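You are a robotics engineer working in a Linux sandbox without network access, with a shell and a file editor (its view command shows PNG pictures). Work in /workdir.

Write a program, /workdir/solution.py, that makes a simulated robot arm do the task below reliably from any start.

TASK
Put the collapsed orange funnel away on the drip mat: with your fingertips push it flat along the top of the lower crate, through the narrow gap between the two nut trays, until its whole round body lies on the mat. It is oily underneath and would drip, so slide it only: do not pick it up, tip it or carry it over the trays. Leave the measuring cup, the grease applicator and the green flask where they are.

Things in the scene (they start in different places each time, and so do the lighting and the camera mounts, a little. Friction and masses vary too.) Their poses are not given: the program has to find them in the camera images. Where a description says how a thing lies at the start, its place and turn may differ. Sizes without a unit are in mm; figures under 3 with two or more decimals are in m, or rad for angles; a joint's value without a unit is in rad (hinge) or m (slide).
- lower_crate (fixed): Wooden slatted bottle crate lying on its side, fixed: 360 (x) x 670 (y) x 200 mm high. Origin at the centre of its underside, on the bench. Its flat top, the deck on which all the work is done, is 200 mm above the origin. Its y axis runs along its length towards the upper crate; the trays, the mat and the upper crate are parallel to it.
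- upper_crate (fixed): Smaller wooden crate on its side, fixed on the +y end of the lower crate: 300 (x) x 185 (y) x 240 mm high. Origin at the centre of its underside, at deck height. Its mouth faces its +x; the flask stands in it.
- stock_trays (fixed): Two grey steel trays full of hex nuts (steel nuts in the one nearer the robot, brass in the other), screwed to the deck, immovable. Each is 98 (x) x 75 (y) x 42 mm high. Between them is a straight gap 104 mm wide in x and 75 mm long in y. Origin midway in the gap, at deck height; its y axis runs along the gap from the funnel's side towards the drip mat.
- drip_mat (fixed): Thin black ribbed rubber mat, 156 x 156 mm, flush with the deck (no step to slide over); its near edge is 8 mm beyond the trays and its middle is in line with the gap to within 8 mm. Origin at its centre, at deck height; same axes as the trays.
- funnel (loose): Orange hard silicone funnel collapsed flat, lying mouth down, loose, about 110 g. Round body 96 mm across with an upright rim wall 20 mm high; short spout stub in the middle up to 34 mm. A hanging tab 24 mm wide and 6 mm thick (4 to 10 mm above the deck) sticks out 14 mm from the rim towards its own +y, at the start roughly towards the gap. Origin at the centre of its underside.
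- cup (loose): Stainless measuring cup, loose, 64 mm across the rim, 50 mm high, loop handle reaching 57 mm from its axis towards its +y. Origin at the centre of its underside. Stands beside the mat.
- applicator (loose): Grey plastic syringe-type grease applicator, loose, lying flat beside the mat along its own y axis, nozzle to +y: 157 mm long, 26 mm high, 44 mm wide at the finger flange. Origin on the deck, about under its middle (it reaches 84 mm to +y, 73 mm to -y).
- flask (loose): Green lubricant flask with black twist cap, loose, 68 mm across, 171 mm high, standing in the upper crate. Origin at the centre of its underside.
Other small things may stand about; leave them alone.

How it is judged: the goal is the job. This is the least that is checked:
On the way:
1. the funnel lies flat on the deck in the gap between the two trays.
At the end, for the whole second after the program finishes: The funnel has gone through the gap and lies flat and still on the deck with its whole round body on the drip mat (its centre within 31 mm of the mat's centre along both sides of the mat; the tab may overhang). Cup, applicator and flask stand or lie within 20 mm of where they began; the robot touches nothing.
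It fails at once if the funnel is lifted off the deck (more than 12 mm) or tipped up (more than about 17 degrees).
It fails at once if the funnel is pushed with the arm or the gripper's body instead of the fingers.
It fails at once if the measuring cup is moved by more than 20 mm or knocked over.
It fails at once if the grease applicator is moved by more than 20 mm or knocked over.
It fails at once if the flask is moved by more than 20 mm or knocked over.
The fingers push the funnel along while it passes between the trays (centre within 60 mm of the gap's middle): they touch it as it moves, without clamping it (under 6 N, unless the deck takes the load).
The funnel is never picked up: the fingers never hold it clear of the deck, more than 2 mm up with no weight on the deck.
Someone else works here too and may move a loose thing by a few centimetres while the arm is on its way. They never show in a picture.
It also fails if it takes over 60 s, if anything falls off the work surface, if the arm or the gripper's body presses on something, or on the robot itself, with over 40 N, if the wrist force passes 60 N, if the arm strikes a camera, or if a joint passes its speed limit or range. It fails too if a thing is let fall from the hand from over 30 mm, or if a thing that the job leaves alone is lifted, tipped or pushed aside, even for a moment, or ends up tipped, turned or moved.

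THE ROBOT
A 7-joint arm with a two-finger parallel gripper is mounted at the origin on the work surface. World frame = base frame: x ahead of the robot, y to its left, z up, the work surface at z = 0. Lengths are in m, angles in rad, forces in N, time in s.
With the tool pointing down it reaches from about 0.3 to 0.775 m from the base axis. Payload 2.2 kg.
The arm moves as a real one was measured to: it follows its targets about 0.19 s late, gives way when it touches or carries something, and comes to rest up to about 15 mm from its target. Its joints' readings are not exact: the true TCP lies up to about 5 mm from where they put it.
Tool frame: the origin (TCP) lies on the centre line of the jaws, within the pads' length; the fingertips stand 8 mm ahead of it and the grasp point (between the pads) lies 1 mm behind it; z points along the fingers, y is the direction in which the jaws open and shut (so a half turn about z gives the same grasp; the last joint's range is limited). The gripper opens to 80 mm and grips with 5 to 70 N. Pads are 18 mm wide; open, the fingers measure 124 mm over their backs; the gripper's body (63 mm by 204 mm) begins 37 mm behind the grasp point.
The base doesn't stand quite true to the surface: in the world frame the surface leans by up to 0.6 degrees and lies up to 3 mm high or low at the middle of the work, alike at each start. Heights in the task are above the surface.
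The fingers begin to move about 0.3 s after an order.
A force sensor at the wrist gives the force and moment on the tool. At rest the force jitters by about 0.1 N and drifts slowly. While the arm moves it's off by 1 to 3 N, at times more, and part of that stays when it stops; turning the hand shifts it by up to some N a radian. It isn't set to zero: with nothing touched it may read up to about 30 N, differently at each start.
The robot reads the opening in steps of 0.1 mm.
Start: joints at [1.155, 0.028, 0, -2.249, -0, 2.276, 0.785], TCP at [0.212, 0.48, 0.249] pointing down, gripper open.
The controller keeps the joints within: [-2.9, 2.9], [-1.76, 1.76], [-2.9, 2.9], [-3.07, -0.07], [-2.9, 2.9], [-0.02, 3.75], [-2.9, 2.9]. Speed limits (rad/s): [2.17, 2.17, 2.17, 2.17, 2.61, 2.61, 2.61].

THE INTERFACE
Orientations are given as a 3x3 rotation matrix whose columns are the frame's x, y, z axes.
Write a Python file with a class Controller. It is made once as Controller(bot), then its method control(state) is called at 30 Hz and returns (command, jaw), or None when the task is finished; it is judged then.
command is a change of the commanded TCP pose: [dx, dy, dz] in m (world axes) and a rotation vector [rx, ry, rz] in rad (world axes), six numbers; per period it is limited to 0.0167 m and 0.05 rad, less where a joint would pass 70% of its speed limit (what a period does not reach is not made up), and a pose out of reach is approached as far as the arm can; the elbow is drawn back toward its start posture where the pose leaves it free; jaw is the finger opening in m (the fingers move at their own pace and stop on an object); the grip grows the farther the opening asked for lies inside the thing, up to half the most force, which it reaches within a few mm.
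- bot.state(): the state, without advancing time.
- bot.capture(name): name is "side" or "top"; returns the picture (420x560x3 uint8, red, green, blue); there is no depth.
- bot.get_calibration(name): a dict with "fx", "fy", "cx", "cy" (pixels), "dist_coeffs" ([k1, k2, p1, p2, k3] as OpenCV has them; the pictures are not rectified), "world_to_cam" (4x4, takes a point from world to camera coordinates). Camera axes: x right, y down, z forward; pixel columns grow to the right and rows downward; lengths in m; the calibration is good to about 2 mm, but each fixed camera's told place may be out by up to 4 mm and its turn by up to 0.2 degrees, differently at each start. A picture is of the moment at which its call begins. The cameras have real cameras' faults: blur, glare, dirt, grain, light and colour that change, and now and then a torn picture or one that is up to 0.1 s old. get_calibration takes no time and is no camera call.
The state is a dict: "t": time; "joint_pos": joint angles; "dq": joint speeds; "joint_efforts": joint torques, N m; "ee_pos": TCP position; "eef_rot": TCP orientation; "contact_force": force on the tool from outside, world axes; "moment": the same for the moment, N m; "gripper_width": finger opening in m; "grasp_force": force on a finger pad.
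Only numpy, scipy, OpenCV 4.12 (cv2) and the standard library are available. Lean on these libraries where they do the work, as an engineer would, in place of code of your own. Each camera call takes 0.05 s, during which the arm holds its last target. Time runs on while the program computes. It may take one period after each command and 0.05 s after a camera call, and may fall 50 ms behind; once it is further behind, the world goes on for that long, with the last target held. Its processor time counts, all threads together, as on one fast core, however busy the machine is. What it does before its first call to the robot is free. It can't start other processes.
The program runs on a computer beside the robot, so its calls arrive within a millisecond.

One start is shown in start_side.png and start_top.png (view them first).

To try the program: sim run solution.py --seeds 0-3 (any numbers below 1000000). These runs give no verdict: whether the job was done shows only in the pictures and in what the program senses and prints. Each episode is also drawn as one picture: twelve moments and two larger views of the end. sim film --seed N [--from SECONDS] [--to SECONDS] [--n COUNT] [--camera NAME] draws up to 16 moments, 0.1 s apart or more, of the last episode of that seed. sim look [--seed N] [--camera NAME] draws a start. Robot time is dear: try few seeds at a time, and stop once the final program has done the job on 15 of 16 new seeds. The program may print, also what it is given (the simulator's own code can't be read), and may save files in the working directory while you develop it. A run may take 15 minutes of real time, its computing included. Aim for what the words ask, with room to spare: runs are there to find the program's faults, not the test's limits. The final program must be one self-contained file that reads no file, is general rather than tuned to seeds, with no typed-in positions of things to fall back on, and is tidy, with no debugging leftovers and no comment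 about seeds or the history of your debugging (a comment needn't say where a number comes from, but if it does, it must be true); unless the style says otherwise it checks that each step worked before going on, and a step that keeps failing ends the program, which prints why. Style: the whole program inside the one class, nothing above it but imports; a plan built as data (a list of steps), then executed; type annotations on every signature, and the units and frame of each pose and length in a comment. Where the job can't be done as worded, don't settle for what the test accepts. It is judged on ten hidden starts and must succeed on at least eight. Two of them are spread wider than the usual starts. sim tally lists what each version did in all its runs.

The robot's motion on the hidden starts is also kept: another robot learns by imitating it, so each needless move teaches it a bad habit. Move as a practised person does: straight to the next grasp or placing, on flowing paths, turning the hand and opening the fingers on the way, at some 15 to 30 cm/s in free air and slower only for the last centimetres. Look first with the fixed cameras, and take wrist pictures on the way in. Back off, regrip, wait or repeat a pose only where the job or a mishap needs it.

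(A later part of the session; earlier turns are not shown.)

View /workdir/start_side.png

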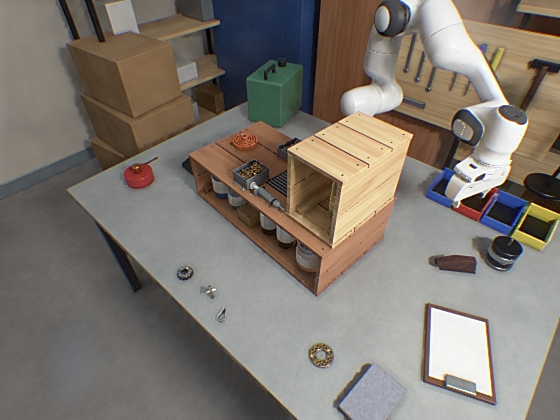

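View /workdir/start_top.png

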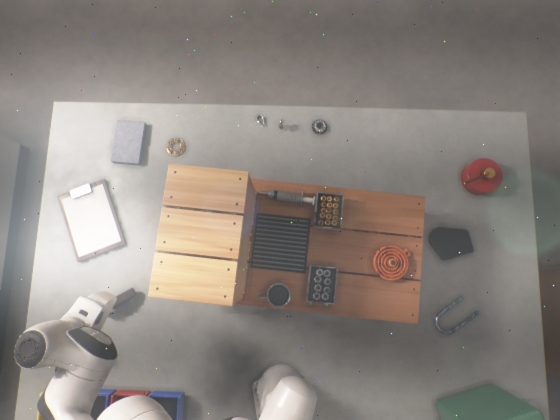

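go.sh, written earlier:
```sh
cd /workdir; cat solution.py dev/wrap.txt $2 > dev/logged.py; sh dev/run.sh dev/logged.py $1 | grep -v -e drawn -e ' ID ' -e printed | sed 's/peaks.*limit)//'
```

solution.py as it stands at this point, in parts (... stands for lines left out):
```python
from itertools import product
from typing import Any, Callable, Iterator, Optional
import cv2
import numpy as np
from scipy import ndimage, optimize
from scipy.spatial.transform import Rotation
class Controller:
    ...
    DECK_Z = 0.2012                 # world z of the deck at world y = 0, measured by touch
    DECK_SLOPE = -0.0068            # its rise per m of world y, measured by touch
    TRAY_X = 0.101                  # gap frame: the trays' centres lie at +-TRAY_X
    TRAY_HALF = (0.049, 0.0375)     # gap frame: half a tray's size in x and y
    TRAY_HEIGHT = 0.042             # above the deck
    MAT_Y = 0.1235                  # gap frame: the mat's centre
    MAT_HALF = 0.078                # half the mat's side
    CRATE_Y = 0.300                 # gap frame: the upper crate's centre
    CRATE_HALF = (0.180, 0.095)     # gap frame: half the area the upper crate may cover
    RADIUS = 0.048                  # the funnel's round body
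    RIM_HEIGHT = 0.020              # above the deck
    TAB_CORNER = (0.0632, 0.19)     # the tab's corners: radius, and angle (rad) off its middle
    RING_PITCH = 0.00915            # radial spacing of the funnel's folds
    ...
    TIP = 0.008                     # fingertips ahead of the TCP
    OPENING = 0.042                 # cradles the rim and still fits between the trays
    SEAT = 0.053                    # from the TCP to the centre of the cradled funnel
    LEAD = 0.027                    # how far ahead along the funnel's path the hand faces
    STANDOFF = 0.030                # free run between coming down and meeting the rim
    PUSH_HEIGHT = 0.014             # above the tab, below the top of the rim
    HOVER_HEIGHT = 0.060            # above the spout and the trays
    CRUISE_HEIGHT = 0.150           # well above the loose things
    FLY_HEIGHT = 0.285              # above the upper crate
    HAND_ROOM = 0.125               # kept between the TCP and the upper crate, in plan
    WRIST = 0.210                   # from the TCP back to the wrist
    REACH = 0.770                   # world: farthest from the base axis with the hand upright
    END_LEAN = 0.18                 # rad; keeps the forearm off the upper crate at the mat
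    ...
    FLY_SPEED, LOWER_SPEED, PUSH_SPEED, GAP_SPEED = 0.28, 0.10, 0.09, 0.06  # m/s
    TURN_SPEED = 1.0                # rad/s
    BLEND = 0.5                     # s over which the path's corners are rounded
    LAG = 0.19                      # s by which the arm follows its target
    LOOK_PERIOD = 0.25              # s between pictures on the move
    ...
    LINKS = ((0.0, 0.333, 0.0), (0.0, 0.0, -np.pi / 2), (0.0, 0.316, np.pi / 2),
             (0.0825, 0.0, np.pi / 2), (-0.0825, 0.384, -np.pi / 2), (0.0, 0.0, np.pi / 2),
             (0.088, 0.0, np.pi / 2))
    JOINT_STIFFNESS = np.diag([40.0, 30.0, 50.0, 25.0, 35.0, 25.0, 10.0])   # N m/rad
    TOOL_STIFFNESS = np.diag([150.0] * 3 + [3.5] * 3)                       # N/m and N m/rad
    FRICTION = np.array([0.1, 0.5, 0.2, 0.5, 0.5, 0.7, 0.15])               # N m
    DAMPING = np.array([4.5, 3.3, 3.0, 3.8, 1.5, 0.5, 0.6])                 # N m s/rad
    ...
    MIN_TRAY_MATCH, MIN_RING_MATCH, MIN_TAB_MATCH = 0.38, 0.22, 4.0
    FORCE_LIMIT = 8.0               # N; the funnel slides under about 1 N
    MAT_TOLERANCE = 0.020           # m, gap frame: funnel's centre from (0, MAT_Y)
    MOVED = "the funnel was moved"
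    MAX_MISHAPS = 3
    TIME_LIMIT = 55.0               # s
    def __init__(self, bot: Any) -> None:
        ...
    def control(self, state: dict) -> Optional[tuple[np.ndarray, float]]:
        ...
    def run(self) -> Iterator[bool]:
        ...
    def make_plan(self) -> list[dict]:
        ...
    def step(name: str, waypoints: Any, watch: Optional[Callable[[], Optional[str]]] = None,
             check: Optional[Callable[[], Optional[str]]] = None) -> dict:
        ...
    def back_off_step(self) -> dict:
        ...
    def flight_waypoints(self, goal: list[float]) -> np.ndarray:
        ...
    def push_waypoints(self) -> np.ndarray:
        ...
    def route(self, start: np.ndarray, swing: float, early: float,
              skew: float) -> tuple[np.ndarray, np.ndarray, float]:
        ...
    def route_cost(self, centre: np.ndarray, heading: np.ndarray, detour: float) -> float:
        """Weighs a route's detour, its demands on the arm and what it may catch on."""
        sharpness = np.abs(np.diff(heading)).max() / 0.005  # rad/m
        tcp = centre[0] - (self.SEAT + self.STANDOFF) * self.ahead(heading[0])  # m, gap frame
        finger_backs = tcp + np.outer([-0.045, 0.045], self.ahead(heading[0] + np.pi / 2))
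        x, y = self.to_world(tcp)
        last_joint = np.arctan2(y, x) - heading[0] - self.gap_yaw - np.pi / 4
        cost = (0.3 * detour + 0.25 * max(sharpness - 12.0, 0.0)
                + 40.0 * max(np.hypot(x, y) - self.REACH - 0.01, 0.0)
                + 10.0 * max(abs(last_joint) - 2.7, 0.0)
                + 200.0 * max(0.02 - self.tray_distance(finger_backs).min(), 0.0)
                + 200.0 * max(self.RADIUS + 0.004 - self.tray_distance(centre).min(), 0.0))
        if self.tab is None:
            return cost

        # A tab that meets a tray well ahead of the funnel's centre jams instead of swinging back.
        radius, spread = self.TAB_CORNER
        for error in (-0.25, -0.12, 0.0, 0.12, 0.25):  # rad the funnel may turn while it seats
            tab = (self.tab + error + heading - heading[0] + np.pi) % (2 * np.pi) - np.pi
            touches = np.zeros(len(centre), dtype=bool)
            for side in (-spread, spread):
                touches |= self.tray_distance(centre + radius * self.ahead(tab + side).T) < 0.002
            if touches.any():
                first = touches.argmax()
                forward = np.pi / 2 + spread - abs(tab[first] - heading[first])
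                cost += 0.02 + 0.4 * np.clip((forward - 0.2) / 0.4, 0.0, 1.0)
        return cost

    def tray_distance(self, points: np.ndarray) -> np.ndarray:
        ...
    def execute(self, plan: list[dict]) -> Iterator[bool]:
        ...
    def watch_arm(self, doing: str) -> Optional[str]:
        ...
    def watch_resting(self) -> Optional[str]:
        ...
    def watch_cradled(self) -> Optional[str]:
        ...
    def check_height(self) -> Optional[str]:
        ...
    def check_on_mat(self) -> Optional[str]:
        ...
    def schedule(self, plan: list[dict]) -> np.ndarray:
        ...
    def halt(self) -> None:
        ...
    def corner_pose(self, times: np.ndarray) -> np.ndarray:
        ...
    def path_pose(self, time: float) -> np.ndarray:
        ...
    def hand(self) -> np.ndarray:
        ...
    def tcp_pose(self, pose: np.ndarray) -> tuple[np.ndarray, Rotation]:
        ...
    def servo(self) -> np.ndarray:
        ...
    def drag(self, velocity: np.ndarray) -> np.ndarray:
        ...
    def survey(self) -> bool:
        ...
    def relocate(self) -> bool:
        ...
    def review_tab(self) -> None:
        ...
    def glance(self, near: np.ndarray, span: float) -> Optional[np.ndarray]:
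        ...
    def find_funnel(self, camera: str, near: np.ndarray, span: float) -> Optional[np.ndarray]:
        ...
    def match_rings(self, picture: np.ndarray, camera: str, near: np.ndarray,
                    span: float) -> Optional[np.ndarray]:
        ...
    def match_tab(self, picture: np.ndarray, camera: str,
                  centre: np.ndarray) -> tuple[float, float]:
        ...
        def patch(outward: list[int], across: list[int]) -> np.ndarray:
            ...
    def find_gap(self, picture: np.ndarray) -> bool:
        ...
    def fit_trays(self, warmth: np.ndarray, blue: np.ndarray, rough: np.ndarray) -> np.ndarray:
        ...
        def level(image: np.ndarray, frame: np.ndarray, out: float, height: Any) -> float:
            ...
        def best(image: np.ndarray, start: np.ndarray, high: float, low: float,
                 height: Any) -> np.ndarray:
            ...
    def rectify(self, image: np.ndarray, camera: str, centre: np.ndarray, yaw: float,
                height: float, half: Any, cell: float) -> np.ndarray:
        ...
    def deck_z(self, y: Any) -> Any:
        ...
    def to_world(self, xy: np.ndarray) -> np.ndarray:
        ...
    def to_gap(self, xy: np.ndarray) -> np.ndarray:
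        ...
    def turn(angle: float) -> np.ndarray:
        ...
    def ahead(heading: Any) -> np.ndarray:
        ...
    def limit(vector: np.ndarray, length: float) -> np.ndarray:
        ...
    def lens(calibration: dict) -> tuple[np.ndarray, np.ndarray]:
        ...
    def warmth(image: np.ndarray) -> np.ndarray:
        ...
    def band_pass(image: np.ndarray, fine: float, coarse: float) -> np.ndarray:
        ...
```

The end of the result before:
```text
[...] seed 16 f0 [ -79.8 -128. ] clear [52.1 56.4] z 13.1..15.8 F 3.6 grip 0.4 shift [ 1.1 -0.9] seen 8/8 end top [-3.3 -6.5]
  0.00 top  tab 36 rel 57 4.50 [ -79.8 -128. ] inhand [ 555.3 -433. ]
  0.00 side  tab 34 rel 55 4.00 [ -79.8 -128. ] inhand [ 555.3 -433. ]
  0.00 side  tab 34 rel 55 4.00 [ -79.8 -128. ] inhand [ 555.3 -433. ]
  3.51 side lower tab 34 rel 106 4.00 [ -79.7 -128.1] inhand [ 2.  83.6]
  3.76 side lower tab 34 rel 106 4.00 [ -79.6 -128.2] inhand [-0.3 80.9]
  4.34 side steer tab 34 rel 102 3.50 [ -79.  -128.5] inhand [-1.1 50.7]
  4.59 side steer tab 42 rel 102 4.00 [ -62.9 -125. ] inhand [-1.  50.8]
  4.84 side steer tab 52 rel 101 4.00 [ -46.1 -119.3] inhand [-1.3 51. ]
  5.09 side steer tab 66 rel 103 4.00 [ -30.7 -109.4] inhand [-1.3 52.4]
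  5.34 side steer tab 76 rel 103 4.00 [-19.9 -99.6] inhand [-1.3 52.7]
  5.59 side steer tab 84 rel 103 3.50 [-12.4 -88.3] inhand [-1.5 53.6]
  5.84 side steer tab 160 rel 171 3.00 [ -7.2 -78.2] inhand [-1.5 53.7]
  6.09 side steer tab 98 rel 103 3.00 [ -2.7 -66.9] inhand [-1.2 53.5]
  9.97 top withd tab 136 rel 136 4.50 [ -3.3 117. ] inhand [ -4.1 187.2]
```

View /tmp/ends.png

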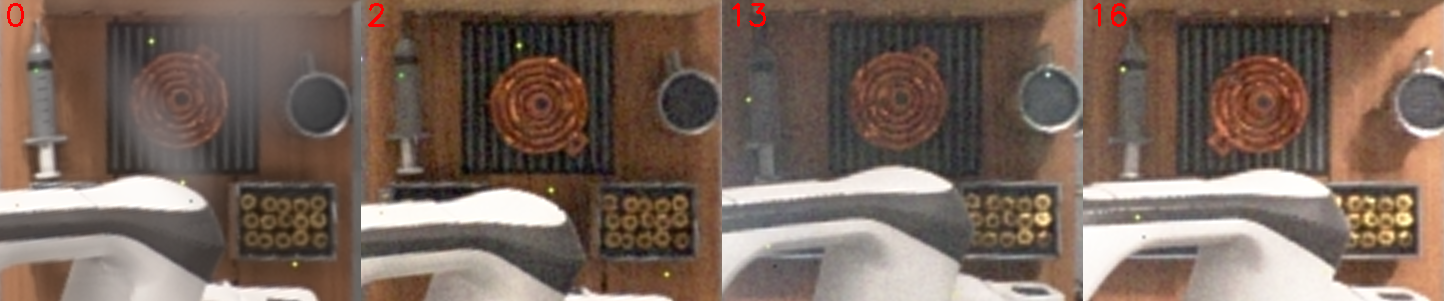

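```bash
cd /workdir; python3 - <<'E'
s=open('solution.py').read()
a='''                + 10.0 * max(abs(last_joint)'''
s=s.replace(a,'''                + 0.6 * max(heading[0] - 1.0, 0.0)  # the hand would block the side camera
'''+a)
open('solution.py','w').write(s)
E
cd dev; sh go.sh 100-107; python3 an2.py $(seq 100 107)
```

View /tmp/ends.png

```text
seed 100: ran (11.75 s)
  : {'wrist_N': 1.2, 'joint_speed': 0.36}
    Done: the funnel lies on the drip mat.
seed 101: ran (12.49 s, 0.07 s of it while the program computed)
  : {'wrist_N': 1.32, 'joint_speed': 0.37}
    Done: the funnel lies on the drip mat.
seed 102: ran (10.88 s)
  : {'wrist_N': 1.54, 'joint_speed': 0.27}
    Done: the funnel lies on the drip mat.
seed 103: ran (18.3 s)
  : {'wrist_N': 12.75, 'joint_speed': 0.38}
    Trying again: the hand met resistance in step 'steer to the gap'.
    Trying again: the hand met resistance in step 'meet the rim'.
    Trying again: the hand met resistance in step 'meet the rim'.
    Stopped: the hand met resistance in step 'meet the rim', and no tries are left.
seed 104: ran (11.66 s, 0.06 s of it while the program computed)
  : {'wrist_N': 1.31, 'joint_speed': 0.41}
    Done: the funnel lies on the drip mat.
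seed 105: ran (11.93 s, 0.07 s of it while the program computed)
  : {'wrist_N': 1.24, 'joint_speed': 0.32}
    Done: the funnel lies on the drip mat.
seed 106: ran (11.38 s, 0.07 s of it while the program computed)
  : {'wrist_N': 1.28, 'joint_speed': 0.35}
    Done: the funnel lies on the drip mat.
seed 107: ran (12.64 s, 0.09 s of it while the program computed)
  : {'wrist_N': 1.31, 'joint_speed': 0.35}
    Done: the funnel lies on the drip mat.
8 run
seed 100 f0 [   9.1 -146. ] clear [42.6 57.5] z 13.3..16.6 F 2.6 grip 0.7 shift [0.6 0. ] seen 5/6 end top [-0.2 -8.8]
seed 101 f0 [  27.7 -184.8] clear [37.8 42.4] z 13.0..16.2 F 4.5 grip 0.2 shift [-1.2 -0.4] seen 8/8 end top [-1.2 -3.2]
seed 102 f0 [ -6.2 -99.2] clear [61.1 15.1] z 12.6..16.2 F 3.1 grip 0.4 shift [-1.6  0. ] seen 4/4 end top [-0.7 -2.5]
seed 103 f0 [ -96.7 -179.3] clear [132.  43.] z 12.5..15.5 F 11.7 grip 6.8 shift [-12.    6.2] seen 10/10 end side [   0.1 -188.6]
seed 104 f0 [   4.4 -157.6] clear [56.4 42.4] z 13.6..15.7 F 3.0 grip 0.2 shift [3.3 0.1] seen 6/6 end top [-5.2 -5. ]
seed 105 f0 [ -87.6 -123.7] clear [44.6 41.1] z 13.3..15.6 F 3.0 grip 0.2 shift [-4.2 -0.7] seen 9/9 end top [0.5 1.6]
seed 106 f0 [  15.  -114.2] clear [45.5 40.9] z 13.1..16.7 F 2.8 grip 1.3 shift [-0.8 -0.2] seen 5/5 end top [-1.2 -6.9]
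seed 107 f0 [ -94.1 -206.8] clear [54.5 25.1] z 13.1..15.6 F 2.6 grip 0.1 shift [ 0.5 -0.2] seen 10/10 end top [-4.8 -9.1]
```

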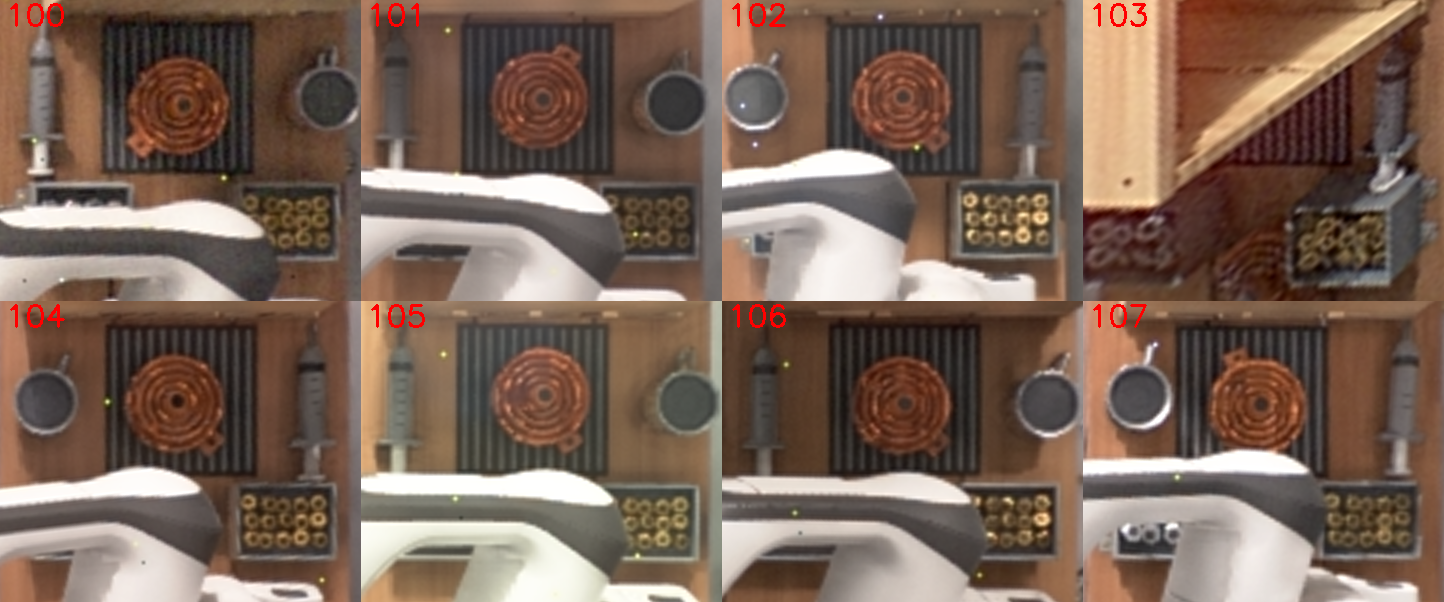

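```bash
cd /workdir/dev; python3 an2.py -v 103; python3 an2.py -t 103 | awk 'NR%2 && $1>5 && $1<12'; python3 -c "
import pickle
d=pickle.load(open('../logs/s103.pkl','rb'));print(d['ss'],d['g'],d['yaw'])"; for s in 100 101 102 104 105 106 107; do python3 an2.py -v $s | grep -e lower | tail -1; done
```

View /tmp/p103.png

```text
seed 103 f0 [ -96.7 -179.3] clear [132.  43.] z 12.5..15.5 F 11.7 grip 6.8 shift [-12.    6.2] seen 10/10 end side [   0.1 -188.6]
  0.00 top  tab 10 rel 40 4.50 [ -96.7 -179.3] inhand [ 493.7 -671. ]
  0.00 side  tab 10 rel 40 4.50 [ -96.6 -179.4] inhand [ 493.7 -671. ]
  0.00 side  tab 10 rel 40 4.50 [ -96.7 -179.3] inhand [ 493.6 -670.9]
  3.22 side come  tab 10 rel 78 4.50 [ -96.6 -179.3] inhand [280.6 -19.3]
  3.47 side come  tab 10 rel 82 4.50 [ -96.6 -179.3] inhand [228.8  13.6]
  3.72 side come  tab 10 rel 86 4.50 [ -96.6 -179.3] inhand [172.1  38.9]
  3.97 side come  tab 10 rel 89 4.50 [ -96.6 -179.4] inhand [115.7  62. ]
  4.22 side come  tab 10 rel 93 4.50 [ -96.6 -179.3] inhand [59.6 76.1]
  4.47 side lower tab 10 rel 96 4.50 [ -96.7 -179.3] inhand [15.  79.6]
  4.72 side lower tab 10 rel 97 4.50 [ -96.5 -179.5] inhand [-2.8 84.5]
  5.43 side steer tab 14 rel 97 4.00 [ -88.3 -178.3] inhand [-0.6 60.4]
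  5.68 side steer tab 22 rel 96 2.50 [ -70.2 -175.1] inhand [-0.3 60.4]
  5.93 side steer tab 36 rel 98 4.50 [ -49.6 -166.1] inhand [ 0.7 63.1]
  6.18 side steer tab 44 rel 94 3.00 [ -33.1 -155. ] inhand [ 2.6 64. ]
  6.43 side steer tab 56 rel 95 4.00 [ -16.3 -137.4] inhand [ 6.  66.8]
  6.68 side steer tab 62 rel 89 2.50 [  -4.3 -118.6] inhand [10.  67.4]
  6.93 side steer tab -26 rel -9 2.50 [  5.5 -96.8] inhand [14.9 68.7]
  7.18 side steer tab 94 rel 103 3.00 [  9.  -79.9] inhand [17.7 68.3]
  7.43 side steer tab 94 rel 97 2.50 [  9.1 -62.3] inhand [22.5 68.4]
  7.68 side steer tab 176 rel 177 2.50 [  6.  -54.8] inhand [21.7 67. ]
  8.90 side back  tab 80 rel 81 3.50 [  6.9 -55.1] inhand [22.7 94.7]
  9.52 side come  tab 80 rel 77 4.00 [  7.2 -54.6] inhand [21.3 86.9]
  9.77 side lower tab -58 rel -67 2.00 [  6.  -55.4] inhand [13.7 76.2]
  10.02 side lower tab 92 rel 81 2.00 [  6.9 -55.3] inhand [ 9.7 73.5]
  11.67 side back  tab 178 rel 168 2.00 [  6.9 -55.1] inhand [ 9.7 90.5]
  12.28 side come  tab -108 rel -119 2.00 [  6.9 -55.4] inhand [11.6 85. ]
  12.53 side lower tab 176 rel 165 2.00 [  7.1 -55.4] inhand [12.4 75.5]
  12.78 side lower tab 178 rel 167 3.00 [  6.9 -55.4] inhand [11.9 71.5]
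  14.33 side back  tab 124 rel 114 1.50 [  6.9 -55.3] inhand [ 8.7 90.1]
  14.95 side come  tab 122 rel 112 2.50 [  7.1 -55.6] inhand [11.3 84.9]
  15.20 side lower tab 122 rel 111 2.50 [  6.7 -55.4] inhand [11.8 75.7]
  15.45 side lower tab 80 rel 69 3.50 [  7.  -55.7] inhand [12.2 71.3]
    5.10 meet t [-166.5 -183.5   18.1  -86.9   -0.1] err [ 1.8  0.4  3.6 -0.6 -0.1] F [-0.7 -0.6  0.4] 0.0
    5.30 meet t [-156.7 -182.9   15.2  -85.3   -0.2] err [-0.5  1.1  1.2  0.2 -0.2] F [0.  0.2 0.1] 0.0
    5.55 steer  [-139.1 -189.8   15.   -79.1   -0. ] err [-0.9 -2.   1.   0.1 -0. ] F [ 0.8 -0.1  0.5] 0.1
    5.80 steer  [-117.2 -193.6   14.6  -68.3   -0.1] err [-0.1 -0.3  0.6 -0.5 -0.1] F [ 0.5 -0.8 -0. ] 0.1
    6.05 steer  [ -95.1 -195.5   14.2  -56.4   -0.1] err [-0.1 -0.9  0.2 -0.5 -0.1] F [0.6 0.1 1. ] 0.1
    6.30 steer  [ -72.7 -191.5   13.9  -44.7   -0. ] err [ 0.3 -0.9 -0.1 -0.4 -0. ] F [ 0.8  0.6 -0. ] 0.1
    6.55 steer  [ -51.  -182.7   13.7  -33.2    0. ] err [ 1.3 -0.4 -0.3 -0.1  0. ] F [ 1.2  1.5 -0.3] 0.1
    6.80 steer  [ -31.4 -170.2   13.5  -22.2    0.2] err [ 2.2  0.  -0.5  0.   0.2] F [0.3 0.9 0.6] 0.1
    7.05 steer  [ -14.7 -156.1   13.   -12.8    0.4] err [ 3.7  0.2 -1.   0.   0.4] F [0.7 2.1 0.1] 0.1
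    7.30 steer  [  -6.3 -143.5   12.6   -6.     0.3] err [ 1.7 -0.9 -1.4  0.1  0.3] F [ 1.1  1.2 -0.2] 0.1
    7.55 steer  [  -5.  -127.8   13.9   -1.7    0.3] err [-2.7  1.3 -0.1  0.1  0.3] F [-0.6 -4.6 -0.7] 4.4
    7.80 back o [  -4.8 -127.2   15.6   -0.7   -0.8] err [ 0.   0.   0.1  0.1 -0.1] F [ 0.2 -8.5  0.2] 5.4
    8.00 back o [  -5.6 -128.2   17.    -0.8   -0.9] err [-0.7 -0.8  1.2 -0.  -0.2] F [ 0.7  1.5 -0.7] 0.6
    8.20 back o [  -4.2 -130.6   23.9   -0.5   -0.5] err [0.7 1.1 0.4 0.3 0.1] F [-0.1  2.1 -0.1] 0.0
    8.40 back o [  -2.6 -141.1   40.5   -0.4   -0.4] err [ 2.5  0.3 -0.8  0.4  0.2] F [-0.4  1.9  0.5] 0.0
    8.60 back o [  -4.8 -153.3   61.    -0.6   -0.4] err [ 0.4 -1.6  1.   0.2  0.2] F [0.4 1.8 1. ] 0.0
    8.80 back o [  -5.5 -156.5   70.    -0.8   -0.4] err [-0.3  0.3  0.8  0.   0.2] F [0.6 1.7 0.5] 0.0
    9.15 fly ov [  -4.8 -155.6   69.8   -0.7   -0.4] err [ 0.4  1.7 -0.2  0.1  0.3] F [ 0.1  1.6 -0.2] 0.0
    9.35 fly ov [  -3.9 -154.4   69.3    0.3   -0.3] err [-0.5  1.5 -0.1  0.3  0.3] F [-0.3  1.2  0.1] 0.0
    9.60 come b [   7.7 -145.4   62.3    5.1   -0.3] err [-1.4  1.2  0.  -0.1 -0. ] F [-1.1  0.7  0.7] 0.0
    9.85 lower  [  19.5 -136.9   42.9    9.9   -0.1] err [-1.8  0.7 -1.1 -0.5 -0.1] F [-0.4  2.6  0.8] 0.0
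    10.10 lower  [  22.4 -134.6   21.3   10.6   -0. ] err [ 0.2 -0.4 -2.3 -0.4 -0. ] F [ 0.4  1.5 -0.1] 0.0
    10.30 meet t [  21.2 -129.1   14.3   11.    -0.1] err [ 0.3 -1.8 -0.9 -0.  -0.1] F [ 0.4  0.6 -0.2] 0.0
    10.50 meet t [  21.  -125.1   15.7   10.6   -0.8] err [ 2.5 -8.7  1.7 -0.1 -0.8] F [ 4.  -5.6 -1. ] 3.9
    10.70 back o [  20.5 -123.    19.4    8.9   -1.7] err [-0.4  1.1  2.7 -1.1 -0.6] F [ 2.5 -3.3 -0.4] 3.4
    10.90 back o [  20.6 -124.1   22.6    9.6   -1.2] err [-0.5  1.6  3.  -0.4 -0.1] F [ 0.1  0.2 -1.1] 1.1
    11.10 back o [  21.9 -127.6   32.7   10.2   -0.6] err [-0.5  5.2  0.3  0.2  0.5] F [-0.5  2.5 -0.3] 0.0
    11.30 back o [  25.5 -140.4   53.8   10.4   -0.6] err [1.1 3.6 1.3 0.4 0.5] F [-0.1  1.8  0.3] 0.0
    11.50 back o [  25.3 -151.    67.3   10.2   -0.7] err [-0.3  0.6  1.1  0.2  0.4] F [-0.2  1.3  0.4] 0.0
    11.85 fly ov [  25.2 -152.3   68.7   10.2   -0.7] err [-0.9  1.4 -1.3  0.2  0.3] F [-0.6  1.4  0.1] 0.0
[0.00693566 0.00939326] [ 0.46845287 -0.14486931] 0.11120281482415124
  4.95 side lower tab 172 rel 164 3.00 [   9.  -145.6] inhand [-0.7 78.4]
  5.12 side lower tab -24 rel -29 4.50 [  27.9 -184.6] inhand [ 0.  79.6]
  4.38 side lower tab -132 rel -122 4.50 [ -6.1 -98.9] inhand [-0.  81.5]
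  4.49 side lower tab -112 rel -115 2.00 [   4.5 -157.5] inhand [-0.  84.6]
  4.18 side lower tab -18 rel 43 3.00 [ -87.5 -123.5] inhand [-0.8 83.4]
  4.77 side lower tab -74 rel -104 4.50 [  15.6 -113.7] inhand [ 0.6 80.8]
  4.67 side lower tab 4 rel 25 4.50 [ -94.  -206.7] inhand [-1.  83.7]
```

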